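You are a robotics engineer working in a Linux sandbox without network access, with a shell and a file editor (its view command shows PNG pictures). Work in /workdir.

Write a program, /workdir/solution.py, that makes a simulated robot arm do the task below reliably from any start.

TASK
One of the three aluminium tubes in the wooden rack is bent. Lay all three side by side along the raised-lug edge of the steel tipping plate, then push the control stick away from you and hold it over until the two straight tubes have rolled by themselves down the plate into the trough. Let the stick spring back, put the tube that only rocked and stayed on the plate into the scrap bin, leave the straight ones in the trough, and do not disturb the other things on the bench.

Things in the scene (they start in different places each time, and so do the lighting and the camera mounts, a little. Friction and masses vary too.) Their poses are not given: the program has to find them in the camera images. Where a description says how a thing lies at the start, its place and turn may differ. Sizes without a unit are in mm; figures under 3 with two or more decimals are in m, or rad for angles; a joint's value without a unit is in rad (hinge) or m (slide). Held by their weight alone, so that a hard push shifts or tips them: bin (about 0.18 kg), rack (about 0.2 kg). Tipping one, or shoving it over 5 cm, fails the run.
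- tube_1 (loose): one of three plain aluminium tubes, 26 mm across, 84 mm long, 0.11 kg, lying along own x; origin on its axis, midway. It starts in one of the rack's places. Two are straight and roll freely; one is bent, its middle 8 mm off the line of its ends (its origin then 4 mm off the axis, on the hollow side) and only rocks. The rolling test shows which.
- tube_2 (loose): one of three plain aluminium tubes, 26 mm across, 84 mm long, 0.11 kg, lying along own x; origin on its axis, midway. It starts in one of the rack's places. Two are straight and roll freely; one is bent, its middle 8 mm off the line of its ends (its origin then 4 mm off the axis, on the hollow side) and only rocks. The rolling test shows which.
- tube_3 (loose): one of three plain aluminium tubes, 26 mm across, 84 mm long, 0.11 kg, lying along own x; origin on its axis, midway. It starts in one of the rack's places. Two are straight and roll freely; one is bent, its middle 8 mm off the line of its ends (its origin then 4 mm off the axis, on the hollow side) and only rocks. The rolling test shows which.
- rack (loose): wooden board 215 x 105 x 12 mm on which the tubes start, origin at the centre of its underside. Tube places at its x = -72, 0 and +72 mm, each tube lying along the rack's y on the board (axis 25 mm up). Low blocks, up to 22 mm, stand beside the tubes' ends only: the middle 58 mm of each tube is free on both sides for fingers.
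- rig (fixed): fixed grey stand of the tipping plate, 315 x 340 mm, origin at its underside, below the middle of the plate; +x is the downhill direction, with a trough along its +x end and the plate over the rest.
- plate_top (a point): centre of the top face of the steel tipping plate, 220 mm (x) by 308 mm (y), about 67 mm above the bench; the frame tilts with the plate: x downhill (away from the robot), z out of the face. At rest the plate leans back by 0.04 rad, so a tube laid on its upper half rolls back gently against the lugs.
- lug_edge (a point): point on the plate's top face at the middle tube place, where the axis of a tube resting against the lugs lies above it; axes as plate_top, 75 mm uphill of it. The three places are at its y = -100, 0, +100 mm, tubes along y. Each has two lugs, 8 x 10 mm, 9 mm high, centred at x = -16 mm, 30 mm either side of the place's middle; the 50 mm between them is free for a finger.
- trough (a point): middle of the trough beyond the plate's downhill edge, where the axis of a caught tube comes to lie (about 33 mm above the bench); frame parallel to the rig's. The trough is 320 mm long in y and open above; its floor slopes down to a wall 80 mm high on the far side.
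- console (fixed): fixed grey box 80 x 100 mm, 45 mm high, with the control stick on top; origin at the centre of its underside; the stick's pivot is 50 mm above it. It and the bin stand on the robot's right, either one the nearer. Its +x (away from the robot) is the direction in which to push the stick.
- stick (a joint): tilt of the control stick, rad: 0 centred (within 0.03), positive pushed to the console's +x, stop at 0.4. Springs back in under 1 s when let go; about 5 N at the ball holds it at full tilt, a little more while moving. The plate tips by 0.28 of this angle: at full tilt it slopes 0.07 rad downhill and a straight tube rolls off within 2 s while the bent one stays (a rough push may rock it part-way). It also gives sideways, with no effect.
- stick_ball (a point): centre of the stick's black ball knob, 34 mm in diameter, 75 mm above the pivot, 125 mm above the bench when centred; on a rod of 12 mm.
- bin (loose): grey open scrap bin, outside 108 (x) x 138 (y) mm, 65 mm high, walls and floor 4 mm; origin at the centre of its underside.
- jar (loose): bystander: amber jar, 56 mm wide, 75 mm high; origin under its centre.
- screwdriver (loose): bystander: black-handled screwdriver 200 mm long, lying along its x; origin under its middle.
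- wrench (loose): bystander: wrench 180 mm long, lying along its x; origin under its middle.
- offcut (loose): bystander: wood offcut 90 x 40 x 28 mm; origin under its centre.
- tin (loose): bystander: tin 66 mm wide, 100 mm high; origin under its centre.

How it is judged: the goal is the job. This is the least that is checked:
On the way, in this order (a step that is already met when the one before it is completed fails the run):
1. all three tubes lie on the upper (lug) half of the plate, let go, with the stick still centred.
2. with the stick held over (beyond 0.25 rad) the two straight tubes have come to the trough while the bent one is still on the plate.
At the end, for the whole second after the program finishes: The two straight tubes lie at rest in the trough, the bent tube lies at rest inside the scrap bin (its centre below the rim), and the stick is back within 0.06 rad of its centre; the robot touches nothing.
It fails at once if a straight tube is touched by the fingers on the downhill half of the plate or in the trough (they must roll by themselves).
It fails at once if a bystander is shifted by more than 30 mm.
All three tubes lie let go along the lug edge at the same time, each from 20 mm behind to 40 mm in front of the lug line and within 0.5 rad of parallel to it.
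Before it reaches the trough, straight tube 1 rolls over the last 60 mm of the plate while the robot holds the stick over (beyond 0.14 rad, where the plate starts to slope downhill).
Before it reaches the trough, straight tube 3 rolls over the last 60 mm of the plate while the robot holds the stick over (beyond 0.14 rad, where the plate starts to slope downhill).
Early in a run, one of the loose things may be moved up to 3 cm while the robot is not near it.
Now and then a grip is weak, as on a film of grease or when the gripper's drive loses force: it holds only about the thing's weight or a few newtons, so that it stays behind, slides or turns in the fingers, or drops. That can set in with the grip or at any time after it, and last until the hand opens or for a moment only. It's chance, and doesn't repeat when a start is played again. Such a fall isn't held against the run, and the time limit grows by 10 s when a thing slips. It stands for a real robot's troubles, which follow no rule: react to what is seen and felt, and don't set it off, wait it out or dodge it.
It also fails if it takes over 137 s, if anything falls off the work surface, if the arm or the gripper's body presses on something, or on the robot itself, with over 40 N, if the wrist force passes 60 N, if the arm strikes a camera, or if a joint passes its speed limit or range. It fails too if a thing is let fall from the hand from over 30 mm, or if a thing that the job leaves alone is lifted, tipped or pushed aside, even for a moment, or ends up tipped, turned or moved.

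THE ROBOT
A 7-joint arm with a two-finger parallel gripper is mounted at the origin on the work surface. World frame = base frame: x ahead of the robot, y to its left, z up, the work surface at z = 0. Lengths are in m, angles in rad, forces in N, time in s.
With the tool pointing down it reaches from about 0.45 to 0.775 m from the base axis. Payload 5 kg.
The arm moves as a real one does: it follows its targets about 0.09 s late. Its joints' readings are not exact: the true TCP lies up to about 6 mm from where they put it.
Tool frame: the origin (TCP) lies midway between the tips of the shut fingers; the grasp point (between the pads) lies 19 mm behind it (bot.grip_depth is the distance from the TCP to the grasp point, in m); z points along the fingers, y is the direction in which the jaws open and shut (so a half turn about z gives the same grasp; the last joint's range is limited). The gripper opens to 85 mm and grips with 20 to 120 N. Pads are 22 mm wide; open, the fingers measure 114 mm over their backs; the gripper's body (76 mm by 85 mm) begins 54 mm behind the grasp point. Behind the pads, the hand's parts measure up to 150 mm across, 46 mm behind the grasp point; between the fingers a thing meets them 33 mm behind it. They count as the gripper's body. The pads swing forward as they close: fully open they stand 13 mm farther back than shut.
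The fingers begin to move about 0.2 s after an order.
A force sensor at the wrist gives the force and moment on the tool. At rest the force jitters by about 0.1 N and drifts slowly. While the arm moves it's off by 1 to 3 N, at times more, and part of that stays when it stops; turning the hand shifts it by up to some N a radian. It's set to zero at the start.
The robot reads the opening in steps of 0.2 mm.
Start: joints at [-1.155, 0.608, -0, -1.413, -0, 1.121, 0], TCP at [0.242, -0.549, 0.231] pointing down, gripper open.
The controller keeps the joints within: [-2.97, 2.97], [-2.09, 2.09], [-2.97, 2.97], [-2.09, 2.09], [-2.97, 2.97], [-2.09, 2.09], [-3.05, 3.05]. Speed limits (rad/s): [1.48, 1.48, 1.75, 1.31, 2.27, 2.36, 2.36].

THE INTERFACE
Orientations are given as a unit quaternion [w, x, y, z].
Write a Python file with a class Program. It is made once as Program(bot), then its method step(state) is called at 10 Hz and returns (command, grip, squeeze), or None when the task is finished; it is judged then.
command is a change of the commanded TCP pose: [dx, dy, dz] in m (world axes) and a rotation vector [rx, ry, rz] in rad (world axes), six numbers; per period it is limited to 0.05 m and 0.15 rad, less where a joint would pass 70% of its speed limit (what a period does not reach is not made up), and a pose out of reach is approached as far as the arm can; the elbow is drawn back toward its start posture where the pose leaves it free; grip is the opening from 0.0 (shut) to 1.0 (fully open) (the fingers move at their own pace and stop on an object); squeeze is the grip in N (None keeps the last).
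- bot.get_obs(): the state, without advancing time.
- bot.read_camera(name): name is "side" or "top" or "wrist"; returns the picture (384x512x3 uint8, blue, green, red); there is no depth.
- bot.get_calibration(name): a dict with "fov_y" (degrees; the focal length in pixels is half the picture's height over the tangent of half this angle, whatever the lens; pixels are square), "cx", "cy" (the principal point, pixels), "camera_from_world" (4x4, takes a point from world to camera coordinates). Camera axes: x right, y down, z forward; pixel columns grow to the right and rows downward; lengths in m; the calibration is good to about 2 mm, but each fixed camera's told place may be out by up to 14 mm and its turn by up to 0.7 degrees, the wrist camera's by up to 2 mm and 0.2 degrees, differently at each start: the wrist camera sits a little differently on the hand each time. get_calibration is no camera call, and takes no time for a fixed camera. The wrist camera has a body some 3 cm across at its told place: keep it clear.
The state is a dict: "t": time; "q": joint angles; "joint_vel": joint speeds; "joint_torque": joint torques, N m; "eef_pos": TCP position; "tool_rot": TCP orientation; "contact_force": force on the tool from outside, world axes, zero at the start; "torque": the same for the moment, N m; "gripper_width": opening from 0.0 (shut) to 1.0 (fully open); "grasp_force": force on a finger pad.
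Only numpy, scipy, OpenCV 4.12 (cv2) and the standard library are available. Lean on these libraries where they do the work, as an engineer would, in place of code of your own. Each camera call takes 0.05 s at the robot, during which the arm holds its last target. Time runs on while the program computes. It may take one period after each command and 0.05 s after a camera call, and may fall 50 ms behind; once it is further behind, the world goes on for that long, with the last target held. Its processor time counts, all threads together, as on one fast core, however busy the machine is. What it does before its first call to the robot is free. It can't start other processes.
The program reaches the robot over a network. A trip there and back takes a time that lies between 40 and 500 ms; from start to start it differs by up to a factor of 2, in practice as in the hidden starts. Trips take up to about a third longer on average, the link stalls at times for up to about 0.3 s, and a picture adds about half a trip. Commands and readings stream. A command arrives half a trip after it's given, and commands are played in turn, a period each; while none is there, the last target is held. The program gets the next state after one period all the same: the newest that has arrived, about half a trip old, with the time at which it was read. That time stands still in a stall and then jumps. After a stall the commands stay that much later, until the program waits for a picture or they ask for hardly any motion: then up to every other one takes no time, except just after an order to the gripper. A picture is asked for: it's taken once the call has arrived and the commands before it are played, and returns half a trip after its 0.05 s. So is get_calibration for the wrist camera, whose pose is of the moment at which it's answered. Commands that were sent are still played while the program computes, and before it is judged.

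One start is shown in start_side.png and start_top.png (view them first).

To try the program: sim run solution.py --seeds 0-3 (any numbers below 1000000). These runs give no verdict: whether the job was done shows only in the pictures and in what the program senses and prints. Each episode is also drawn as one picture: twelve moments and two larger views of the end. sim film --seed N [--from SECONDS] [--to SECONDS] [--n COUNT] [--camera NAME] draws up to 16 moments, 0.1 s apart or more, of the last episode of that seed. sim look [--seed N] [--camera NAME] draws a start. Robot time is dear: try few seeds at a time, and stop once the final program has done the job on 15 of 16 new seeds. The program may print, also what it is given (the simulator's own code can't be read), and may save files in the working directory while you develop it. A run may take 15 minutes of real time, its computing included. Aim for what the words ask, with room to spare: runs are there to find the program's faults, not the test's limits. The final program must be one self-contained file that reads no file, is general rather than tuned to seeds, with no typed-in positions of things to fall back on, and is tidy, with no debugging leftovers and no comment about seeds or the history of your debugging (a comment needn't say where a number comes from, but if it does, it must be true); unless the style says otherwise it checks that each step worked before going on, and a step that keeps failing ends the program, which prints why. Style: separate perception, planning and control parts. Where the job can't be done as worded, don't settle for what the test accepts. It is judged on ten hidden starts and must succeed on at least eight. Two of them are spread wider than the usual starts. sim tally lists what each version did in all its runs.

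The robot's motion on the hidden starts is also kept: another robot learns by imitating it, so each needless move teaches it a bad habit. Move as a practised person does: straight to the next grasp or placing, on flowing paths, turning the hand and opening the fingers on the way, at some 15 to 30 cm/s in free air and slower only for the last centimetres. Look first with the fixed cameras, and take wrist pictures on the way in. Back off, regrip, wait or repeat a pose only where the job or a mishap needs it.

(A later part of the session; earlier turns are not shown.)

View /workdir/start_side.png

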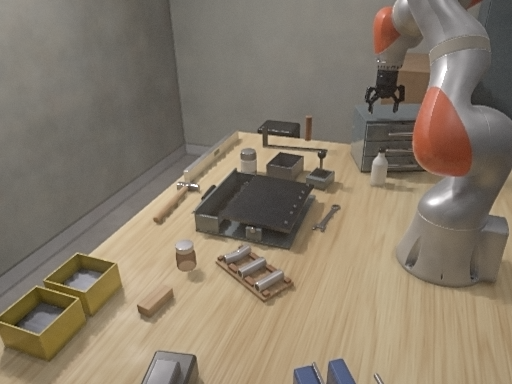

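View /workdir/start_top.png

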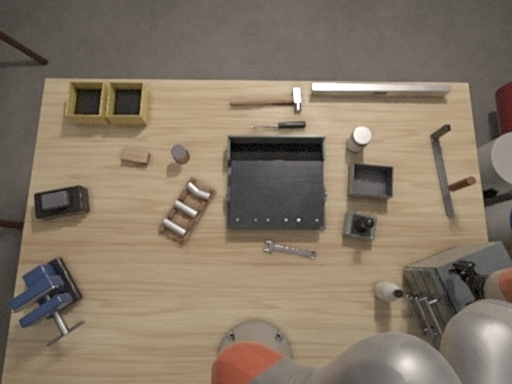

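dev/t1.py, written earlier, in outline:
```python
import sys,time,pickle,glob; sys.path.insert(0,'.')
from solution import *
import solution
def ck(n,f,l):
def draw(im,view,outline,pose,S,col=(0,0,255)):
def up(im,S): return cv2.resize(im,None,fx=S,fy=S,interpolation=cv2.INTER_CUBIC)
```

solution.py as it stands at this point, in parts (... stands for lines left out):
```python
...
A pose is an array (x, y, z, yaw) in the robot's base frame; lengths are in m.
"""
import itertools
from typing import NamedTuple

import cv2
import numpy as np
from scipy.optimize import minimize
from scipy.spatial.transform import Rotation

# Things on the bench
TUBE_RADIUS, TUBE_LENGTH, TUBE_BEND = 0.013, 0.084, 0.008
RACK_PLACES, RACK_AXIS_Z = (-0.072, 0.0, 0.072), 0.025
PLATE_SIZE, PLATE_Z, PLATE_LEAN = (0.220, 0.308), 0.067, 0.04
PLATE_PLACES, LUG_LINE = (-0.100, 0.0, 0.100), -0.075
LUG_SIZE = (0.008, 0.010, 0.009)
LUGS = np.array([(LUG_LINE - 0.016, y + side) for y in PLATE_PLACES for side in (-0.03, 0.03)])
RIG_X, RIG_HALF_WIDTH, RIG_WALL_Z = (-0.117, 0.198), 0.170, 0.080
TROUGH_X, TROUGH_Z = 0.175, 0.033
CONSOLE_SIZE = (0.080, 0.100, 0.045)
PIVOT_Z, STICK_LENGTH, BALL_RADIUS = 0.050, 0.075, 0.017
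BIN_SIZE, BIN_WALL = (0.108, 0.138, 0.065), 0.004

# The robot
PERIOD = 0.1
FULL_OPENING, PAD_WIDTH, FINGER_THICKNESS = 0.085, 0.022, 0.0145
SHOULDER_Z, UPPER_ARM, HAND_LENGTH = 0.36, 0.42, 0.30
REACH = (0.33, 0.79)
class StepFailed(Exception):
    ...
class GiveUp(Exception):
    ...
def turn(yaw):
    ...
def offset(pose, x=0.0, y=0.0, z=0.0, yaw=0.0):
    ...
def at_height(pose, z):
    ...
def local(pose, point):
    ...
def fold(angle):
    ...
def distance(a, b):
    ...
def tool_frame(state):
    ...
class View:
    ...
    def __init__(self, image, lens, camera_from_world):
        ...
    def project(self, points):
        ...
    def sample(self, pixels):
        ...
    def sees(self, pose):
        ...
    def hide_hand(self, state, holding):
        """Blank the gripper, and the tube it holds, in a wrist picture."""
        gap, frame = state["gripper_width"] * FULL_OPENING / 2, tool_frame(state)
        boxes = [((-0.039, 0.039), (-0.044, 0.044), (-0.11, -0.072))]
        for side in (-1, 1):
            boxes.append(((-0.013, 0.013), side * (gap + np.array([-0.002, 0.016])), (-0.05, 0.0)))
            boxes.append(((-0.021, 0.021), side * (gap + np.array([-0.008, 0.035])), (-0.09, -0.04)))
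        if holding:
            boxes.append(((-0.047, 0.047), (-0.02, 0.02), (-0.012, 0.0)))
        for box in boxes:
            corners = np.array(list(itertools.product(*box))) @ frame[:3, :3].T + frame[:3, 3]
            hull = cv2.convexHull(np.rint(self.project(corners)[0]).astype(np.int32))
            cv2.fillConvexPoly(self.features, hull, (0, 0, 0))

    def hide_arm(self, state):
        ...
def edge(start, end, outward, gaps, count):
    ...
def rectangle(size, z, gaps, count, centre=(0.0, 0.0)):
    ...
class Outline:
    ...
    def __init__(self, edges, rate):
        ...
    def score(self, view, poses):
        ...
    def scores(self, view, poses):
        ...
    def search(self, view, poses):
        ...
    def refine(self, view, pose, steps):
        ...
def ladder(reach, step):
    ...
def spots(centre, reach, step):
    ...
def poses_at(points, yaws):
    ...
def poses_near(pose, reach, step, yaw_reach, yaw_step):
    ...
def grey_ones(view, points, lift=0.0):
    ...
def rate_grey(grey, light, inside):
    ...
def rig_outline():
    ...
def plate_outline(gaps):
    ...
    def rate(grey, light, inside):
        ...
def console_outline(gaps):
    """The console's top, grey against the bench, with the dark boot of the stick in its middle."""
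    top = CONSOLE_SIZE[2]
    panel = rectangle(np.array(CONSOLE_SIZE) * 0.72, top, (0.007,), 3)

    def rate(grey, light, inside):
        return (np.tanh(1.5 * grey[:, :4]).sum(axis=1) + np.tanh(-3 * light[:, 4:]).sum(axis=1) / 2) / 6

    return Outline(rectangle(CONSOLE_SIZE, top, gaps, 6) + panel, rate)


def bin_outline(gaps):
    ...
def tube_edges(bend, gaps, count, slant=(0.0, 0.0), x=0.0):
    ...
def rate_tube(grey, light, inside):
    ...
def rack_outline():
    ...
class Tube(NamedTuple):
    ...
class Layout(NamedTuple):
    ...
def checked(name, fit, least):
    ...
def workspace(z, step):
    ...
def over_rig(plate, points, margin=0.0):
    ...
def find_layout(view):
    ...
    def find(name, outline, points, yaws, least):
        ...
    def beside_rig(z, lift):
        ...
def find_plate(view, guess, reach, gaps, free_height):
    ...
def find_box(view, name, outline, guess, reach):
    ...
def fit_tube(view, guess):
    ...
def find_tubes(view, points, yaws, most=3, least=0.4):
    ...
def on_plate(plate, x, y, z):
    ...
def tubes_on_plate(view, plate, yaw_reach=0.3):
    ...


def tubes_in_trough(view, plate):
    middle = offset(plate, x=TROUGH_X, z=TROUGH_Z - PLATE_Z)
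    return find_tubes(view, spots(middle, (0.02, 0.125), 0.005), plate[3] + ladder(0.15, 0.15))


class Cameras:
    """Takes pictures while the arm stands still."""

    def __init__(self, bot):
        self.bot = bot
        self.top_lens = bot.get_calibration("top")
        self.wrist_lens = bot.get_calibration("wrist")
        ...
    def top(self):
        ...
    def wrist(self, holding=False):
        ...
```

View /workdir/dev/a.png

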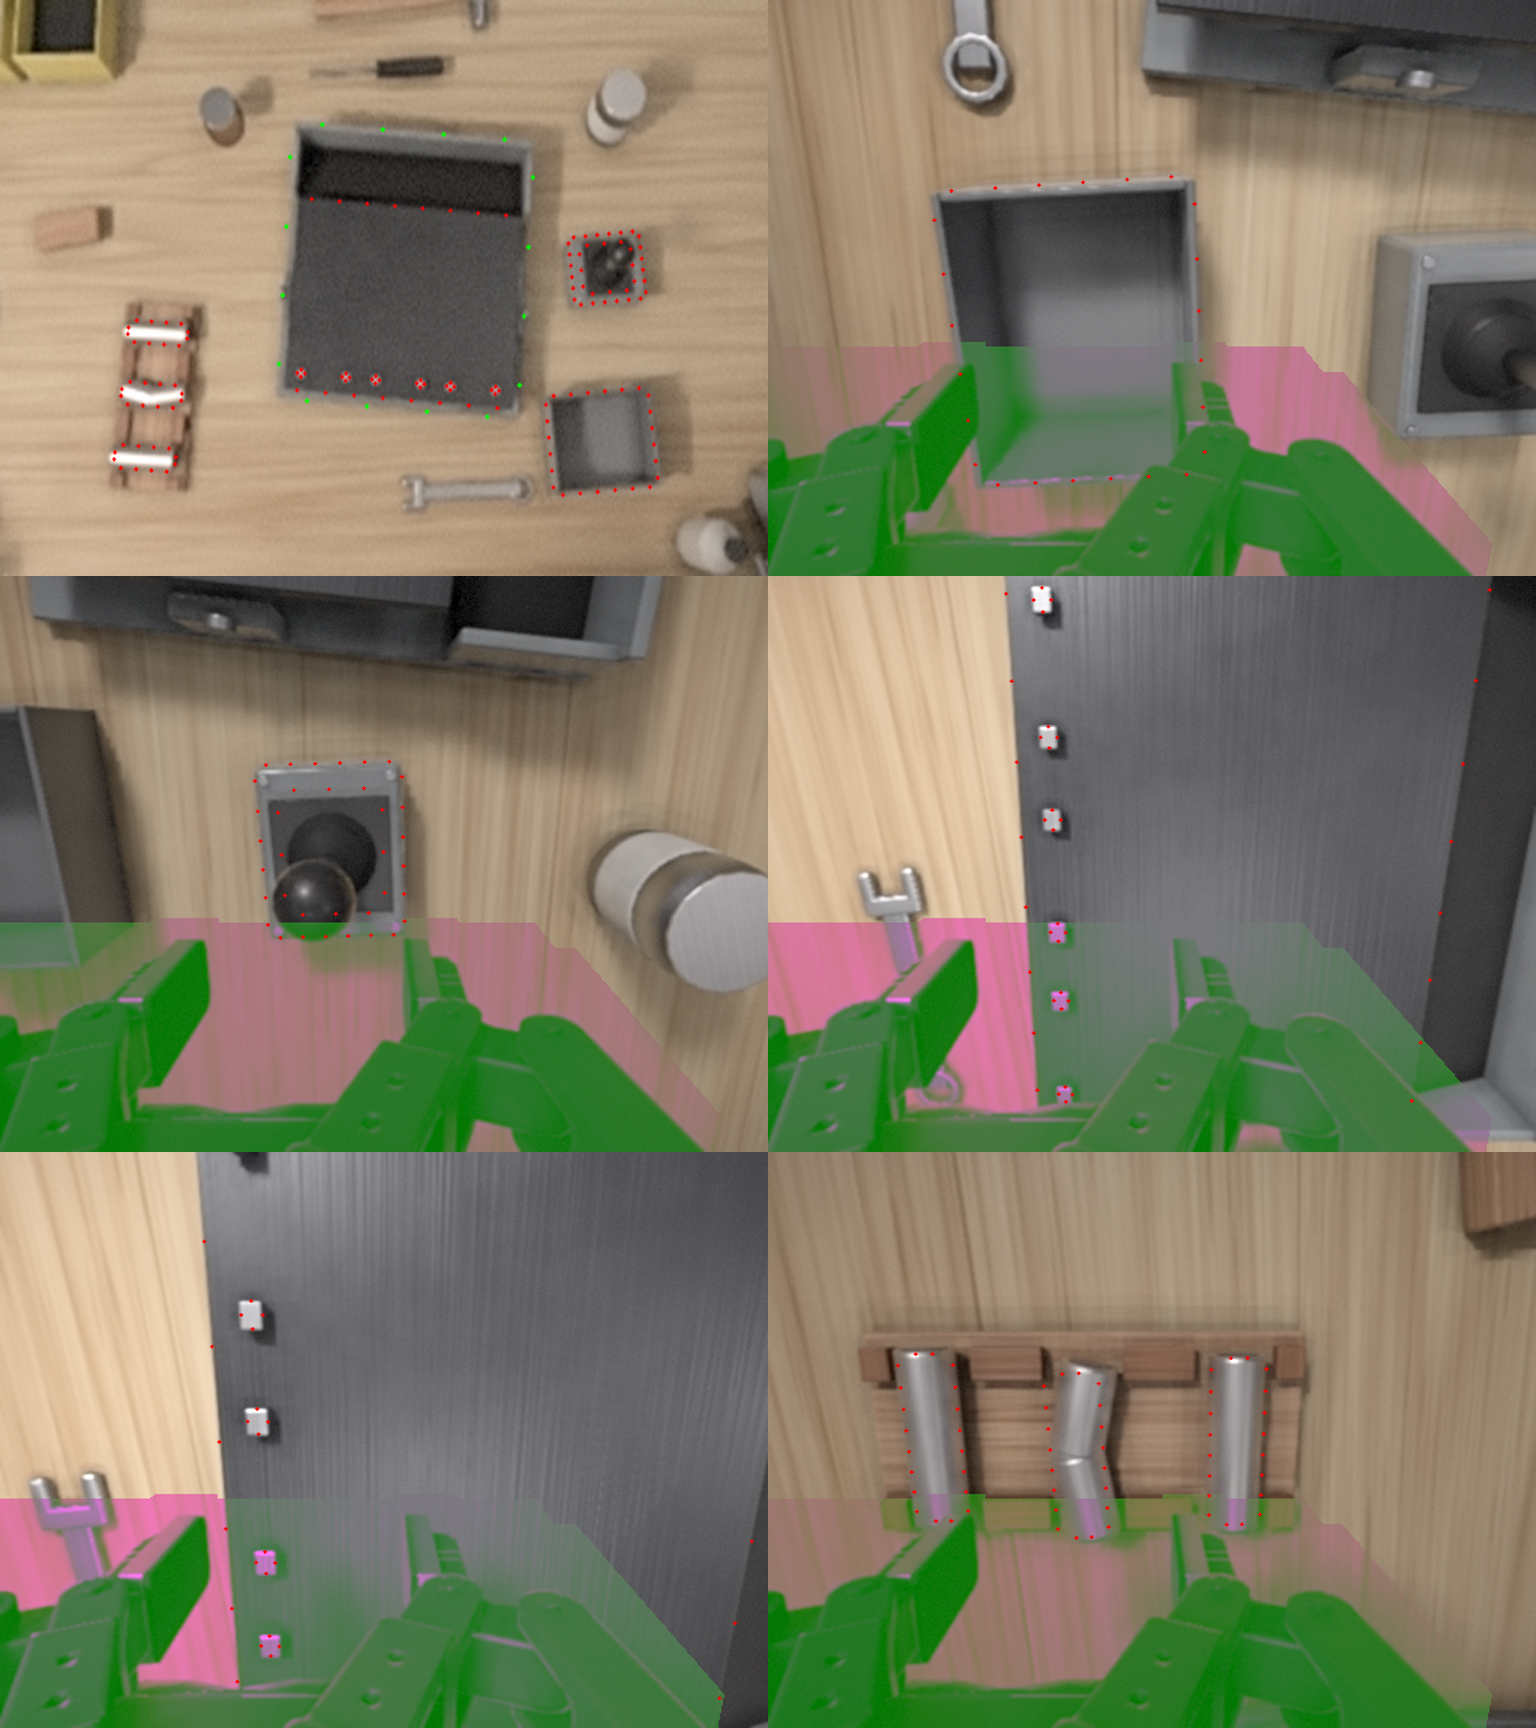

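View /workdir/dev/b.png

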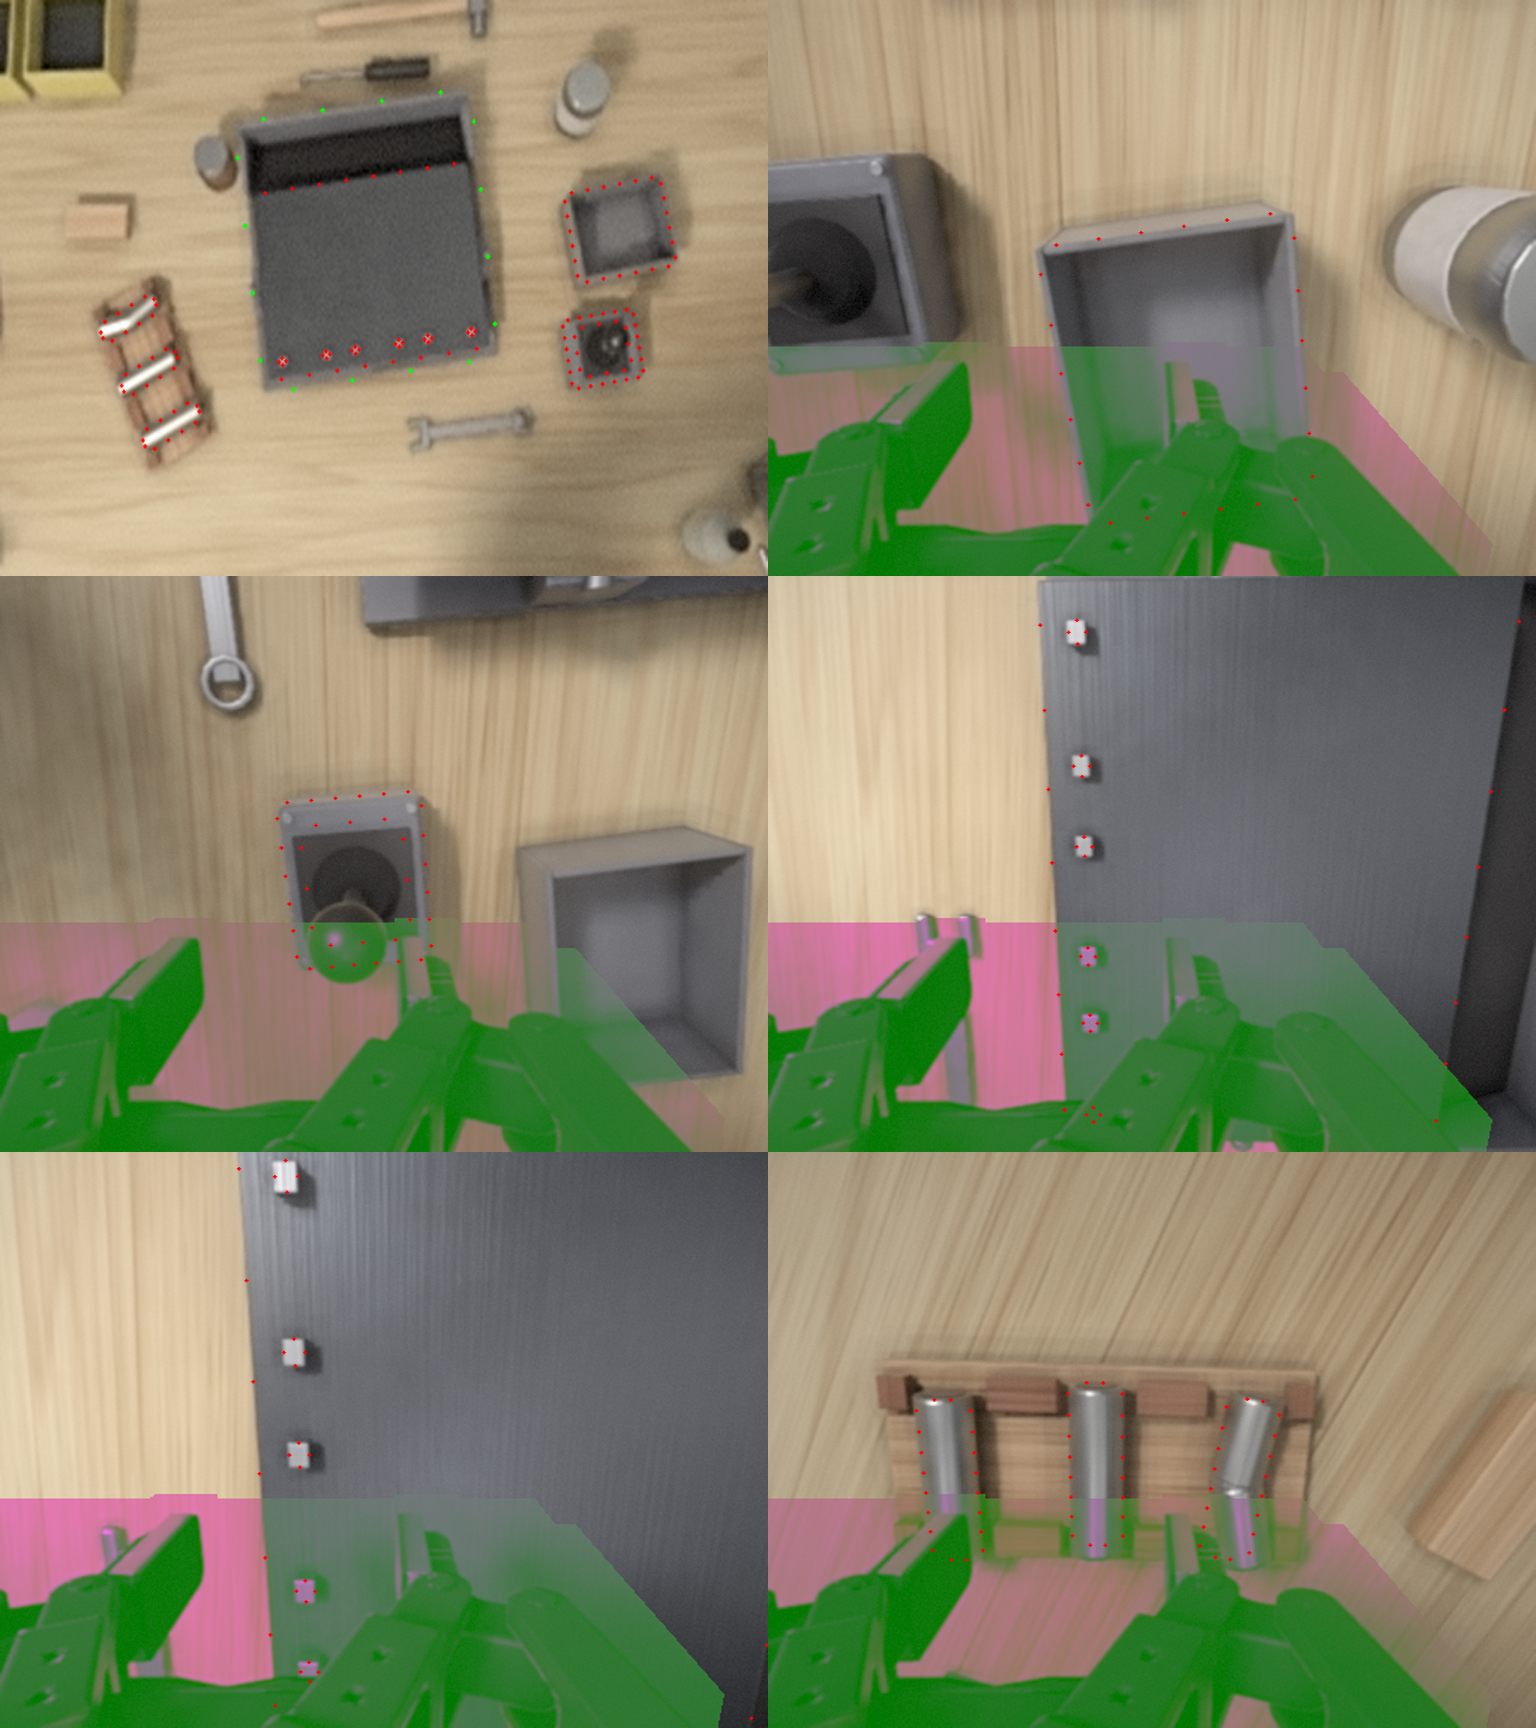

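```bash
cd /workdir; python3 - <<'E'
s=open('solution.py').read()
s=s.replace("boxes = [((-0.039, 0.039), (-0.044, 0.044), (-0.11, -0.072))]","boxes = [((-0.026, 0.026), (-0.044, 0.044), (-0.10, -0.09))]")
s=s.replace("rectangle(np.array(CONSOLE_SIZE) * 0.72, top, (0.007,), 3)","rectangle(CONSOLE_PANEL, top, (0.005,), 3)")
s=s.replace("CONSOLE_SIZE = (0.080, 0.100, 0.045)","CONSOLE_SIZE, CONSOLE_PANEL = (0.080, 0.100, 0.045), (0.066, 0.066)")
s=s.replace("with the dark boot of the stick in its middle","with a dark panel around the stick")
s=s.replace("from scipy.optimize","from scipy.ndimage import convolve1d\nfrom scipy.optimize")
i=s.index("class Cameras:")
cam=s[i:]
s=s[:i]+'''def tubes_on_bench(view, plate):
    points = workspace(TUBE_RADIUS, 0.007)
    return find_tubes(view, points[~over_rig(plate, points, -0.02)], ladder(1.5, 0.2), most=6)


'''+cam+'''

# -------------------------------------------------------------------------------- Planning

CRUISE, RADIAL_SPEED, TURN_SPEED, TOUCH_SPEED, ACCELERATION = 0.28, 0.17, 1.2, 0.03, 0.7
CARRY_Z, SURVEY_Z = 0.118, 0.19
TIP_BELOW_AXIS = 0.007          # the fingertips stop short of what the tube lies on
TUBE_OPENING, STICK_OPENING, BIN_OPENING = 0.052, 0.048, 0.036
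SET_DOWN_GAP, LUG_GAP = 0.0015, 0.010
STICK_TILT = 0.38
BIN_RELEASE_Z = 0.022           # any lower and the knuckles would meet the bin's rim
NEAREST_UPRIGHT = 0.43          # closer to the base than this the hand has to lean
BASE_TURN_LIMIT = 2.85


def hand_rotation(pose):
    """The hand points down, its jaws along the pose's x and its camera on the pose's left."""
    radius = np.hypot(*pose[:2])
    lean = np.clip((NEAREST_UPRIGHT - radius) / HAND_LENGTH, 0, 0.35)
    tangent = np.array([-pose[1], pose[0], 0]) / radius
    return Rotation.from_rotvec(lean * tangent) * Rotation.from_euler("xz", (np.pi, pose[3] + np.pi / 2))


def rounded(corners, radius):
    """Dense points along a polyline whose corners are cut by parabolas."""
    points, u = [corners[:1]], np.linspace(0, 1, 25)[:, None]
    lengths = np.linalg.norm(np.diff(corners[:, :3], axis=0), axis=1) + 1e-9
    share = np.full(len(lengths), 0.5)
    share[[0, -1]] = 0.7
    cut = np.minimum(radius / lengths, share)
    for i, corner in enumerate(corners[1:-1]):
        enter = corner + cut[i] * (corners[i] - corner)
        leave = corner + cut[i + 1] * (corners[i + 2] - corner)
        points.append(np.linspace(points[-1][-1], enter, 40)[1:])
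        points.append(((1 - u) ** 2 * enter + 2 * u * (1 - u) * corner + u ** 2 * leave)[1:])
    points.append(np.linspace(points[-1][-1], corners[-1], 60)[1:])
    return np.concatenate(points)


def trajectory(corners, speed=CRUISE, gentle_start=False, gentle_end=False):
    """Poses, one per period, from rest to rest along a rounded path."""
    path = rounded(np.array(corners), 0.07)
    metric = (1, 1, 1, 0.02)
    path = path[np.r_[True, np.linalg.norm(np.diff(path, axis=0) * metric, axis=1) > 1e-7]]
    if len(path) < 3:
        return path[-1:]
    ds = np.linalg.norm(np.diff(path, axis=0) * metric, axis=1)
    s = np.r_[0, np.cumsum(ds)]
    heading = np.gradient(path, s, axis=0)
    curvature = np.linalg.norm(np.gradient(heading[:, :3], s, axis=0), axis=1)
    outward = np.gradient(np.hypot(path[:, 0], path[:, 1]), s)
    limit = 1 / np.max([np.full(len(s), 1 / speed), np.abs(outward) / RADIAL_SPEED,
                        np.abs(heading[:, 3]) / TURN_SPEED, np.sqrt(curvature / (1.5 * ACCELERATION))], axis=0)
    for gentle, gone in ((gentle_start, s), (gentle_end, s[-1] - s)):
        if gentle:
            limit = np.minimum(limit, TOUCH_SPEED + 4 * gone)
    limit[[0, -1]] = 0
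    v = np.sqrt(np.min(limit ** 2 + 2 * ACCELERATION * np.abs(s[:, None] - s), axis=1))
    t = np.r_[0, np.cumsum(2 * ds / (v[1:] + v[:-1]))]
    ticks = np.linspace(0, t[-1], int(np.ceil(t[-1] / PERIOD)) + 1)
    poses = np.stack([np.interp(ticks, t, column) for column in path.T], axis=1)
    return convolve1d(np.r_[poses, poses[-1:]], (0.2, 0.6, 0.2), axis=0, mode="nearest")


def route(start, goal, height):
    """Corners of a path that rises to a height, crosses outside the arm's inner limit and comes down."""
    up, down = at_height(start, max(start[2], height)), at_height(goal, max(goal[2], height))
    corners = [start, up] if up[2] > start[2] + 0.01 else [start]
    middle = (up + down) / 2
    least = min(NEAREST_UPRIGHT, np.hypot(*start[:2]), np.hypot(*goal[:2]))
    if np.hypot(*middle[:2]) < least - 0.01:
        middle[:2] *= least / np.hypot(*middle[:2])
        corners.append(middle)
    return corners + ([down, goal] if down[2] > goal[2] + 0.01 else [goal])


def approach(start, goal, clearance):
    """Corners of a descent that lines up with the goal while still above it."""
    return [start, at_height(goal, (max(start[2], goal[2] + clearance) + goal[2] + clearance) / 2), goal]


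def facing(pose, hand):
    """The same grasp, turned by half turns to suit the hand and the range of the last joint."""
    yaw = hand[3] + fold(pose[3] - hand[3])
    twist = np.arctan2(pose[1], pose[0]) - yaw - np.pi / 2
    if abs(twist) > BASE_TURN_LIMIT:
        yaw += np.pi * np.sign(twist)
    return np.r_[pose[:3], yaw]


def shift_clear_of_lugs(plate, grasp):
    """How far to slide a grasp along its tube so that neither finger comes down on a lug."""
    lugs = np.array([local(grasp, offset(plate, *lug)) for lug in LUGS])
    in_the_way = lugs[np.abs(lugs[:, 0]) < TUBE_OPENING / 2 + FINGER_THICKNESS + LUG_SIZE[0], 1]
    shifts = ladder(0.024, 0.002)
    room = np.abs(shifts[:, None] - in_the_way).min(axis=1, initial=1.0) - (PAD_WIDTH + LUG_SIZE[1]) / 2
    return shifts[np.argmax(np.minimum(room, 0.005) - 0.02 * np.abs(shifts))]


def place_of(plate, tube):
    """The place on the lug edge in which a tube lies properly, or None."""
    x, y = local(plate, tube)
    place = min(PLATE_PLACES, key=lambda p: abs(p - y))
    square = abs(fold(tube[3] - plate[3])) < 0.3
    return place if square and -0.012 < x - LUG_LINE < 0.028 and abs(y - place) < 0.012 else None


def stick_pose(console, tilt):
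    """The hand around the ball, its nearer pad holding the stick at a tilt."""
    x = STICK_LENGTH * np.sin(tilt) + STICK_OPENING / 2 - BALL_RADIUS
    return offset(console, x=x, z=PIVOT_Z + STICK_LENGTH - 0.016)


# --------------------------------------------------------------------------------- Control

SQUEEZE = 22.0
BUMP_FORCE, STOP_FORCE = 14.0, 9.0
HELD_WIDTH = (0.021, 0.034)
ATTEMPTS = 4


class Dropped(StepFailed):
    """The tube has left the fingers."""

    def __init__(self, where):
        super().__init__("the tube slipped out of the fingers")
        self.where = where


class Arm:
    """Plays paths. Its methods are generators that yield one command per period."""

    def __init__(self, state):
        self.state = state
        self.opening = FULL_OPENING
        self.holding = False
        self.rotation = Rotation.from_quat(state["tool_rot"], scalar_first=True)
        self.pose = np.r_[state["eef_pos"], self.rotation.as_euler("xyz")[2] - np.pi / 2]

    @property
    def width(self):
        return self.state["gripper_width"] * FULL_OPENING

    @property
    def force(self):
        return np.array(self.state["contact_force"])

    def command(self, pose):
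        rotation = hand_rotation(pose)
        change = np.r_[pose[:3] - self.pose[:3], (rotation * self.rotation.inv()).as_rotvec()]
        self.pose, self.rotation = np.array(pose), rotation
        return change, self.opening / FULL_OPENING, SQUEEZE

    def hold(self, periods):
        for _ in range(periods):
            yield self.command(self.pose)

    def fault(self, unloaded):
        if self.holding and self.width < HELD_WIDTH[0]:
            self.holding = False
            return Dropped(np.array(self.state["eef_pos"]))
        if np.linalg.norm(self.force - unloaded) > BUMP_FORCE:
            return StepFailed("the hand bumped into something")
        return None

    def move(self, corners, guarded=True, **profile):
        """Follow a path; brake if the tube is lost and back off if the hand hits something."""
        unloaded, step = self.force, np.zeros(4)
        for pose in trajectory(corners, **profile):
            fault = self.fault(unloaded) if guarded else None
            if isinstance(fault, Dropped):
                for share in (0.65, 0.3):
                    yield self.command(self.pose + share * step * (1, 1, step[2] > 0, 1))
            elif fault:
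                yield self.command(np.r_[self.state["eef_pos"] + np.array([0, 0, 0.005]), self.pose[3]])
            if fault:
                raise fault
            step = pose - self.pose
            yield self.command(pose)

    def go(self, goal, height, **profile):
        yield from self.move(route(self.pose, goal, height), **profile)

    def settle(self):
        """Let the arm catch up with its target, as a sharp picture needs."""
        yield from self.hold(1)

    def resync(self, state):
        """At rest, make up for any motion that the controller cut short."""
        self.state = state
        if np.abs(state["joint_vel"]).max() < 0.02 and np.linalg.norm(state["eef_pos"] - self.pose[:3]) > 0.001:
            self.pose[:3] = state["eef_pos"]
            self.rotation = Rotation.from_quat(state["tool_rot"], scalar_first=True)

    def grip(self):
        """Shut the fingers and make sure that a tube is between them."""
        self.opening = 0.0
        for _ in range(25):
            before = self.width
            yield from self.hold(1)
            if self.width < HELD_WIDTH[0]:
                break
            if self.width < HELD_WIDTH[1] and (self.state["grasp_force"] > SQUEEZE / 2 or self.width == before):
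                self.holding = True
                return
        raise StepFailed(f"the fingers stopped at {self.width * 1000:.0f} mm, not on a tube")

    def release(self, opening):
        self.opening, self.holding = opening, False
        yield from self.hold(3)


class Program:
    """The job, step by step."""

    def __init__(self, bot):
        self.bot = bot
        self.cameras = Cameras(bot)
        self.arm = Arm(bot.get_obs())
        self.script = self.run()

    def step(self, state):
        self.arm.state = state
        return next(self.script, None)

    def run(self):
        try:
            yield from self.retry(self.survey)
            for _ in PLATE_PLACES:
                yield from self.retry(self.lay_tube)
            yield from self.retry(self.roll_test)
            yield from self.retry(self.scrap_tube)
            print("Done: two tubes rolled into the trough and the bent one is in the bin.")
        except GiveUp as reason:
            print(f"Giving up: {reason}")

    def retry(self, action):
        for _ in range(ATTEMPTS):
            try:
                return (yield from action())
            except StepFailed as failure:
                print(f"{action.__name__}: {failure}")
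                raise GiveUp("x")

    def look(self):
        yield from self.arm.settle()
        view = self.cameras.wrist(self.arm.holding)
        self.arm.resync(self.bot.get_obs())
        return view

    def survey(self):
        arm = self.arm
        self.seen = seen = find_layout(self.cameras.top())
        arm.opening = TUBE_OPENING
        yield from arm.go(at_height(offset(seen.plate, x=LUG_LINE + 0.03), SURVEY_Z), SURVEY_Z)
        self.plate = find_plate((yield from self.look()), seen.plate, 0.036, (0.001, 0.002), free_height=True)
        self.bench_z = self.plate[2] - PLATE_Z
        self.rack, self.console, self.bin = (self.from_top(p) for p in seen[1:])
        self.waiting = [offset(self.rack, x=x) for x in RACK_PLACES]
        self.free = list(PLATE_PLACES)

    def from_top(self, pose):
        seen = self.seen.plate
        return offset(self.plate, *local(seen, pose), pose[2] - seen[2], pose[3] - seen[3])

    def pick(self, tube):
        arm = self.arm
        grasp = offset(facing(tube, arm.pose), z=-TIP_BELOW_AXIS)
        yield from arm.move(approach(arm.pose, grasp, 0.04), gentle_end=True)
        yield from arm.grip()

    def lay_tube(self):
        arm = self.arm
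        guess = min(self.waiting, key=lambda p: distance(p, arm.pose))
        yield from arm.go(at_height(facing(guess, arm.pose), CARRY_Z), CARRY_Z, gentle_start=True)
        view = yield from self.look()
        tubes = find_tubes(view, spots(guess, (0.19, 0.06), 0.006), guess[3] + ladder(0.3, 0.15))
        self.waiting = sorted((t.pose for t in tubes), key=lambda p: distance(p, guess))
        yield from self.pick(self.waiting.pop(0))
        place = on_plate(self.plate, LUG_LINE + LUG_GAP, self.free.pop(0), TUBE_RADIUS + SET_DOWN_GAP - TIP_BELOW_AXIS)
        yield from arm.go(facing(place, arm.pose), CARRY_Z, gentle_start=True, gentle_end=True)
        yield from arm.release(TUBE_OPENING)

    def roll_test(self):
        arm = self.arm
        above = at_height(self.console, 0.17)
        yield from arm.move([arm.pose, at_height(arm.pose, 0.16), above], gentle_start=True)
        self.console = find_box((yield from self.look()), "console", console_outline, self.console, 0.02)
        print(tubes_on_plate(self.cameras.top(), self.seen.plate))
        arm.opening = STICK_OPENING
        around = stick_pose(self.console, -0.09)
        yield from arm.move(approach(arm.pose, around, 0.04), gentle_end=True)
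        yield from arm.move([around, stick_pose(self.console, STICK_TILT)], speed=0.035)
        yield from arm.hold(15)
        for _ in range(6):
            view = self.cameras.top()
            a, b = tubes_on_plate(view, self.seen.plate), tubes_in_trough(view, self.seen.plate)
            print(a, b)
            if len(b) == 2:
                break
            yield from arm.hold(3)
        self.waiting = [self.from_top(a[0].pose)]
        yield from arm.move([arm.pose, around], speed=0.06)

    def scrap_tube(self):
        arm = self.arm
        arm.opening = TUBE_OPENING
        goal = at_height(facing(self.waiting[0], arm.pose), 0.17)
        yield from arm.go(goal, 0.17, gentle_start=True)
        tubes = tubes_on_plate((yield from self.look()), self.plate)
        print(tubes)
        yield from self.pick(tubes[0].pose)
        yield from arm.go(at_height(offset(self.bin, y=-0.02), 0.15), 0.15, gentle_start=True)
        self.bin = find_box((yield from self.look()), "bin", bin_outline, self.bin, 0.045)
        yield from arm.move(approach(arm.pose, offset(self.bin, z=BIN_RELEASE_Z), 0.07), gentle_end=True)
        yield from arm.release(BIN_OPENING)
        yield from arm.move([arm.pose, at_height(arm.pose, 0.13)], gentle_start=True)
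        yield from self.look()
'''
open('solution.py','w').write(s)
E
cat > dev/rec.py <<'E'

# ---- recording wrapper
import pickle as _pk, time as _tm, traceback as _tb
np.set_printoptions(precision=4,suppress=True,linewidth=200,legacy='1.25')
class _Bot:
    def __init__(s,b): s.b=b; s.pics=[]
    def __getattr__(s,n): return getattr(s.b,n)
    def read_camera(s,n):
        im=s.b.read_camera(n); s.pics.append(dict(cam=n,im=im,st=s.b.get_obs(),holding=s.prog.arm.holding,cmd=s.prog.arm.pose.copy(),fits=[])); return im
_P=Program
_ref=Outline.refine
def _refine(self,view,pose,steps):
    r=_ref(self,view,pose,steps); _B.pics[-1]['fits'].append((self.points,r[0],r[1])); _B.pics[-1]['P']=view.projection; return r
Outline.refine=_refine
class Program(_P):
    def __init__(s,bot):
        global _B
        _B=s.rb=_Bot(bot); s.rb.prog=s; s.log=[]; super().__init__(s.rb)
    def hook(s,st): pass
    def step(s,st):
        try: s.hook(st); r=super().step(st)
        except Exception: print(_tb.format_exc()); r=None
        s.log.append((st,s.arm.pose.copy(),s.arm.opening,s.arm.holding))
        if r is None:
            c=s.cameras; f=f'dev/runs/{_tm.time_ns()}.pkl'; print(f)
            _pk.dump(dict(pics=s.rb.pics,log=s.log,top=c.top_lens,wrist=c.wrist_lens,wft=c.wrist_from_tool,**{k:np.array(getattr(s,k)) for k in('seen','plate','console','bin') if hasattr(s,k)}),open(f,'wb'))
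        return r
E
mkdir -p dev/runs; cat > dev/run.sh <<'E'
#!/bin/bash
# usage: run.sh seeds [extra.py]
cd /workdir; cat solution.py dev/rec.py $2 > dev/_p.py; sim run dev/_p.py --seeds $1
E
chmod +x dev/run.sh
cat > dev/show.py <<'E'
import sys,pickle,glob,cv2,numpy as np
sys.path.insert(0,'.');sys.path.insert(0,'dev')
from t1 import *
fs=sorted(glob.glob('dev/runs/*.pkl')); d=pickle.load(open(fs[int(sys.argv[1])],'rb'))
out=[]
for p in d['pics']:
    o=p['im'].copy();S=1.0;A=np.eye(3)
    if p['cam']=='top': o=up(o[90:282,130:386] if out else o[60:316,85:426],2 if out else 1.5);o=cv2.resize(o,(512,384));S=2 if out else 1.5;A=np.array([[S,0,-(130 if out else 85)*S+(S-1)/2],[0,S,-(90 if out else 60)*S+(S-1)/2],[0,0,1]])
    for pts,pose,sc in p['fits']:
        q=pts[:,:3].reshape(2,-1,3).mean(0);w=np.c_[q[:,:2]@turn(pose[3]).T,q[:,2]]+pose[:3]
        u=np.c_[w,np.ones(len(w))]@(A@p['P']).T;u=u[:,:2]/u[:,2:]
        for x in u: cv2.circle(o,tuple(np.rint(x*16).astype(int).tolist()),12,(0,0,255),-1,cv2.LINE_AA,4)
        cv2.putText(o,f'{sc:.2f}',tuple(u.mean(0).astype(int).tolist()),0,.4,(0,255,0))
    cv2.putText(o,f"{p['st']['t']:.1f}",(5,15),0,.5,(0,255,255));out.append(o)
mont(out,4,'dev/a.png')
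if len(sys.argv)>2:
    for st,p,o,h in d['log']:
        if float(sys.argv[2])<=st['t']<=float(sys.argv[3]): print(f"{st['t']:.2f}",p,st['eef_pos'],f"{o*1e3:.0f} {st['gripper_width']*85:.1f} {st['grasp_force']:.1f}",np.round(st['contact_force'],1))
E
dev/run.sh 0; python3 dev/show.py -1
```

View /workdir/dev/a.png

```text
seed 0: ran (52.8 s, 0.23 s of it while the program computed)
  peaks (forces smoothed over 0.04 s; joint_speed as a share of its limit): {'wrist_N': 6.25, 'joint_speed': 0.44}
  printed:
    [Tube(pose=array([ 0.4347, -0.0147,  0.0774, -0.131 ]), score=0.938088059425354), Tube(pose=array([ 0.4393,  0.0838,  0.0769, -0.1211]), score=0.8866780996322632), Tube(pose=array([ 0.4191, -0.1139,  0.0769, -0.0434]), score=0.8527776002883911)]
    [Tube(pose=array([ 0.4392, -0.0149,  0.0776, -0.1666]), score=0.9468704462051392)] [Tube(pose=array([ 0.6876,  0.0594,  0.033 , -0.1077]), score=0.8973377346992493), Tube(pose=array([ 0.667 , -0.141 ,  0.033 , -0.1051]), score=0.8808530569076538), Tube(pose=array([ 0.7041, -0.0457,  0.033 , -0.0973]), score=0.4145009517669678)]
    [Tube(pose=array([ 0.4391, -0.015 ,  0.0776, -0.1666]), score=0.9462012052536011)] [Tube(pose=array([ 0.6877,  0.0602,  0.033 , -0.1095]), score=0.8991823196411133), Tube(pose=array([ 0.6669, -0.1403,  0.033 , -0.1119]), score=0.8787708282470703)]
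    [Tube(pose=array([ 0.4242, -0.0193,  0.0788, -0.1534]), score=0.946906328201294)]
    Done: two tubes rolled into the trough and the bent one is in the bin.
    dev/runs/1799220526913589489.pkl
seed 0 drawn, picture: /workdir/pics/film_5_0.png
1 run
```

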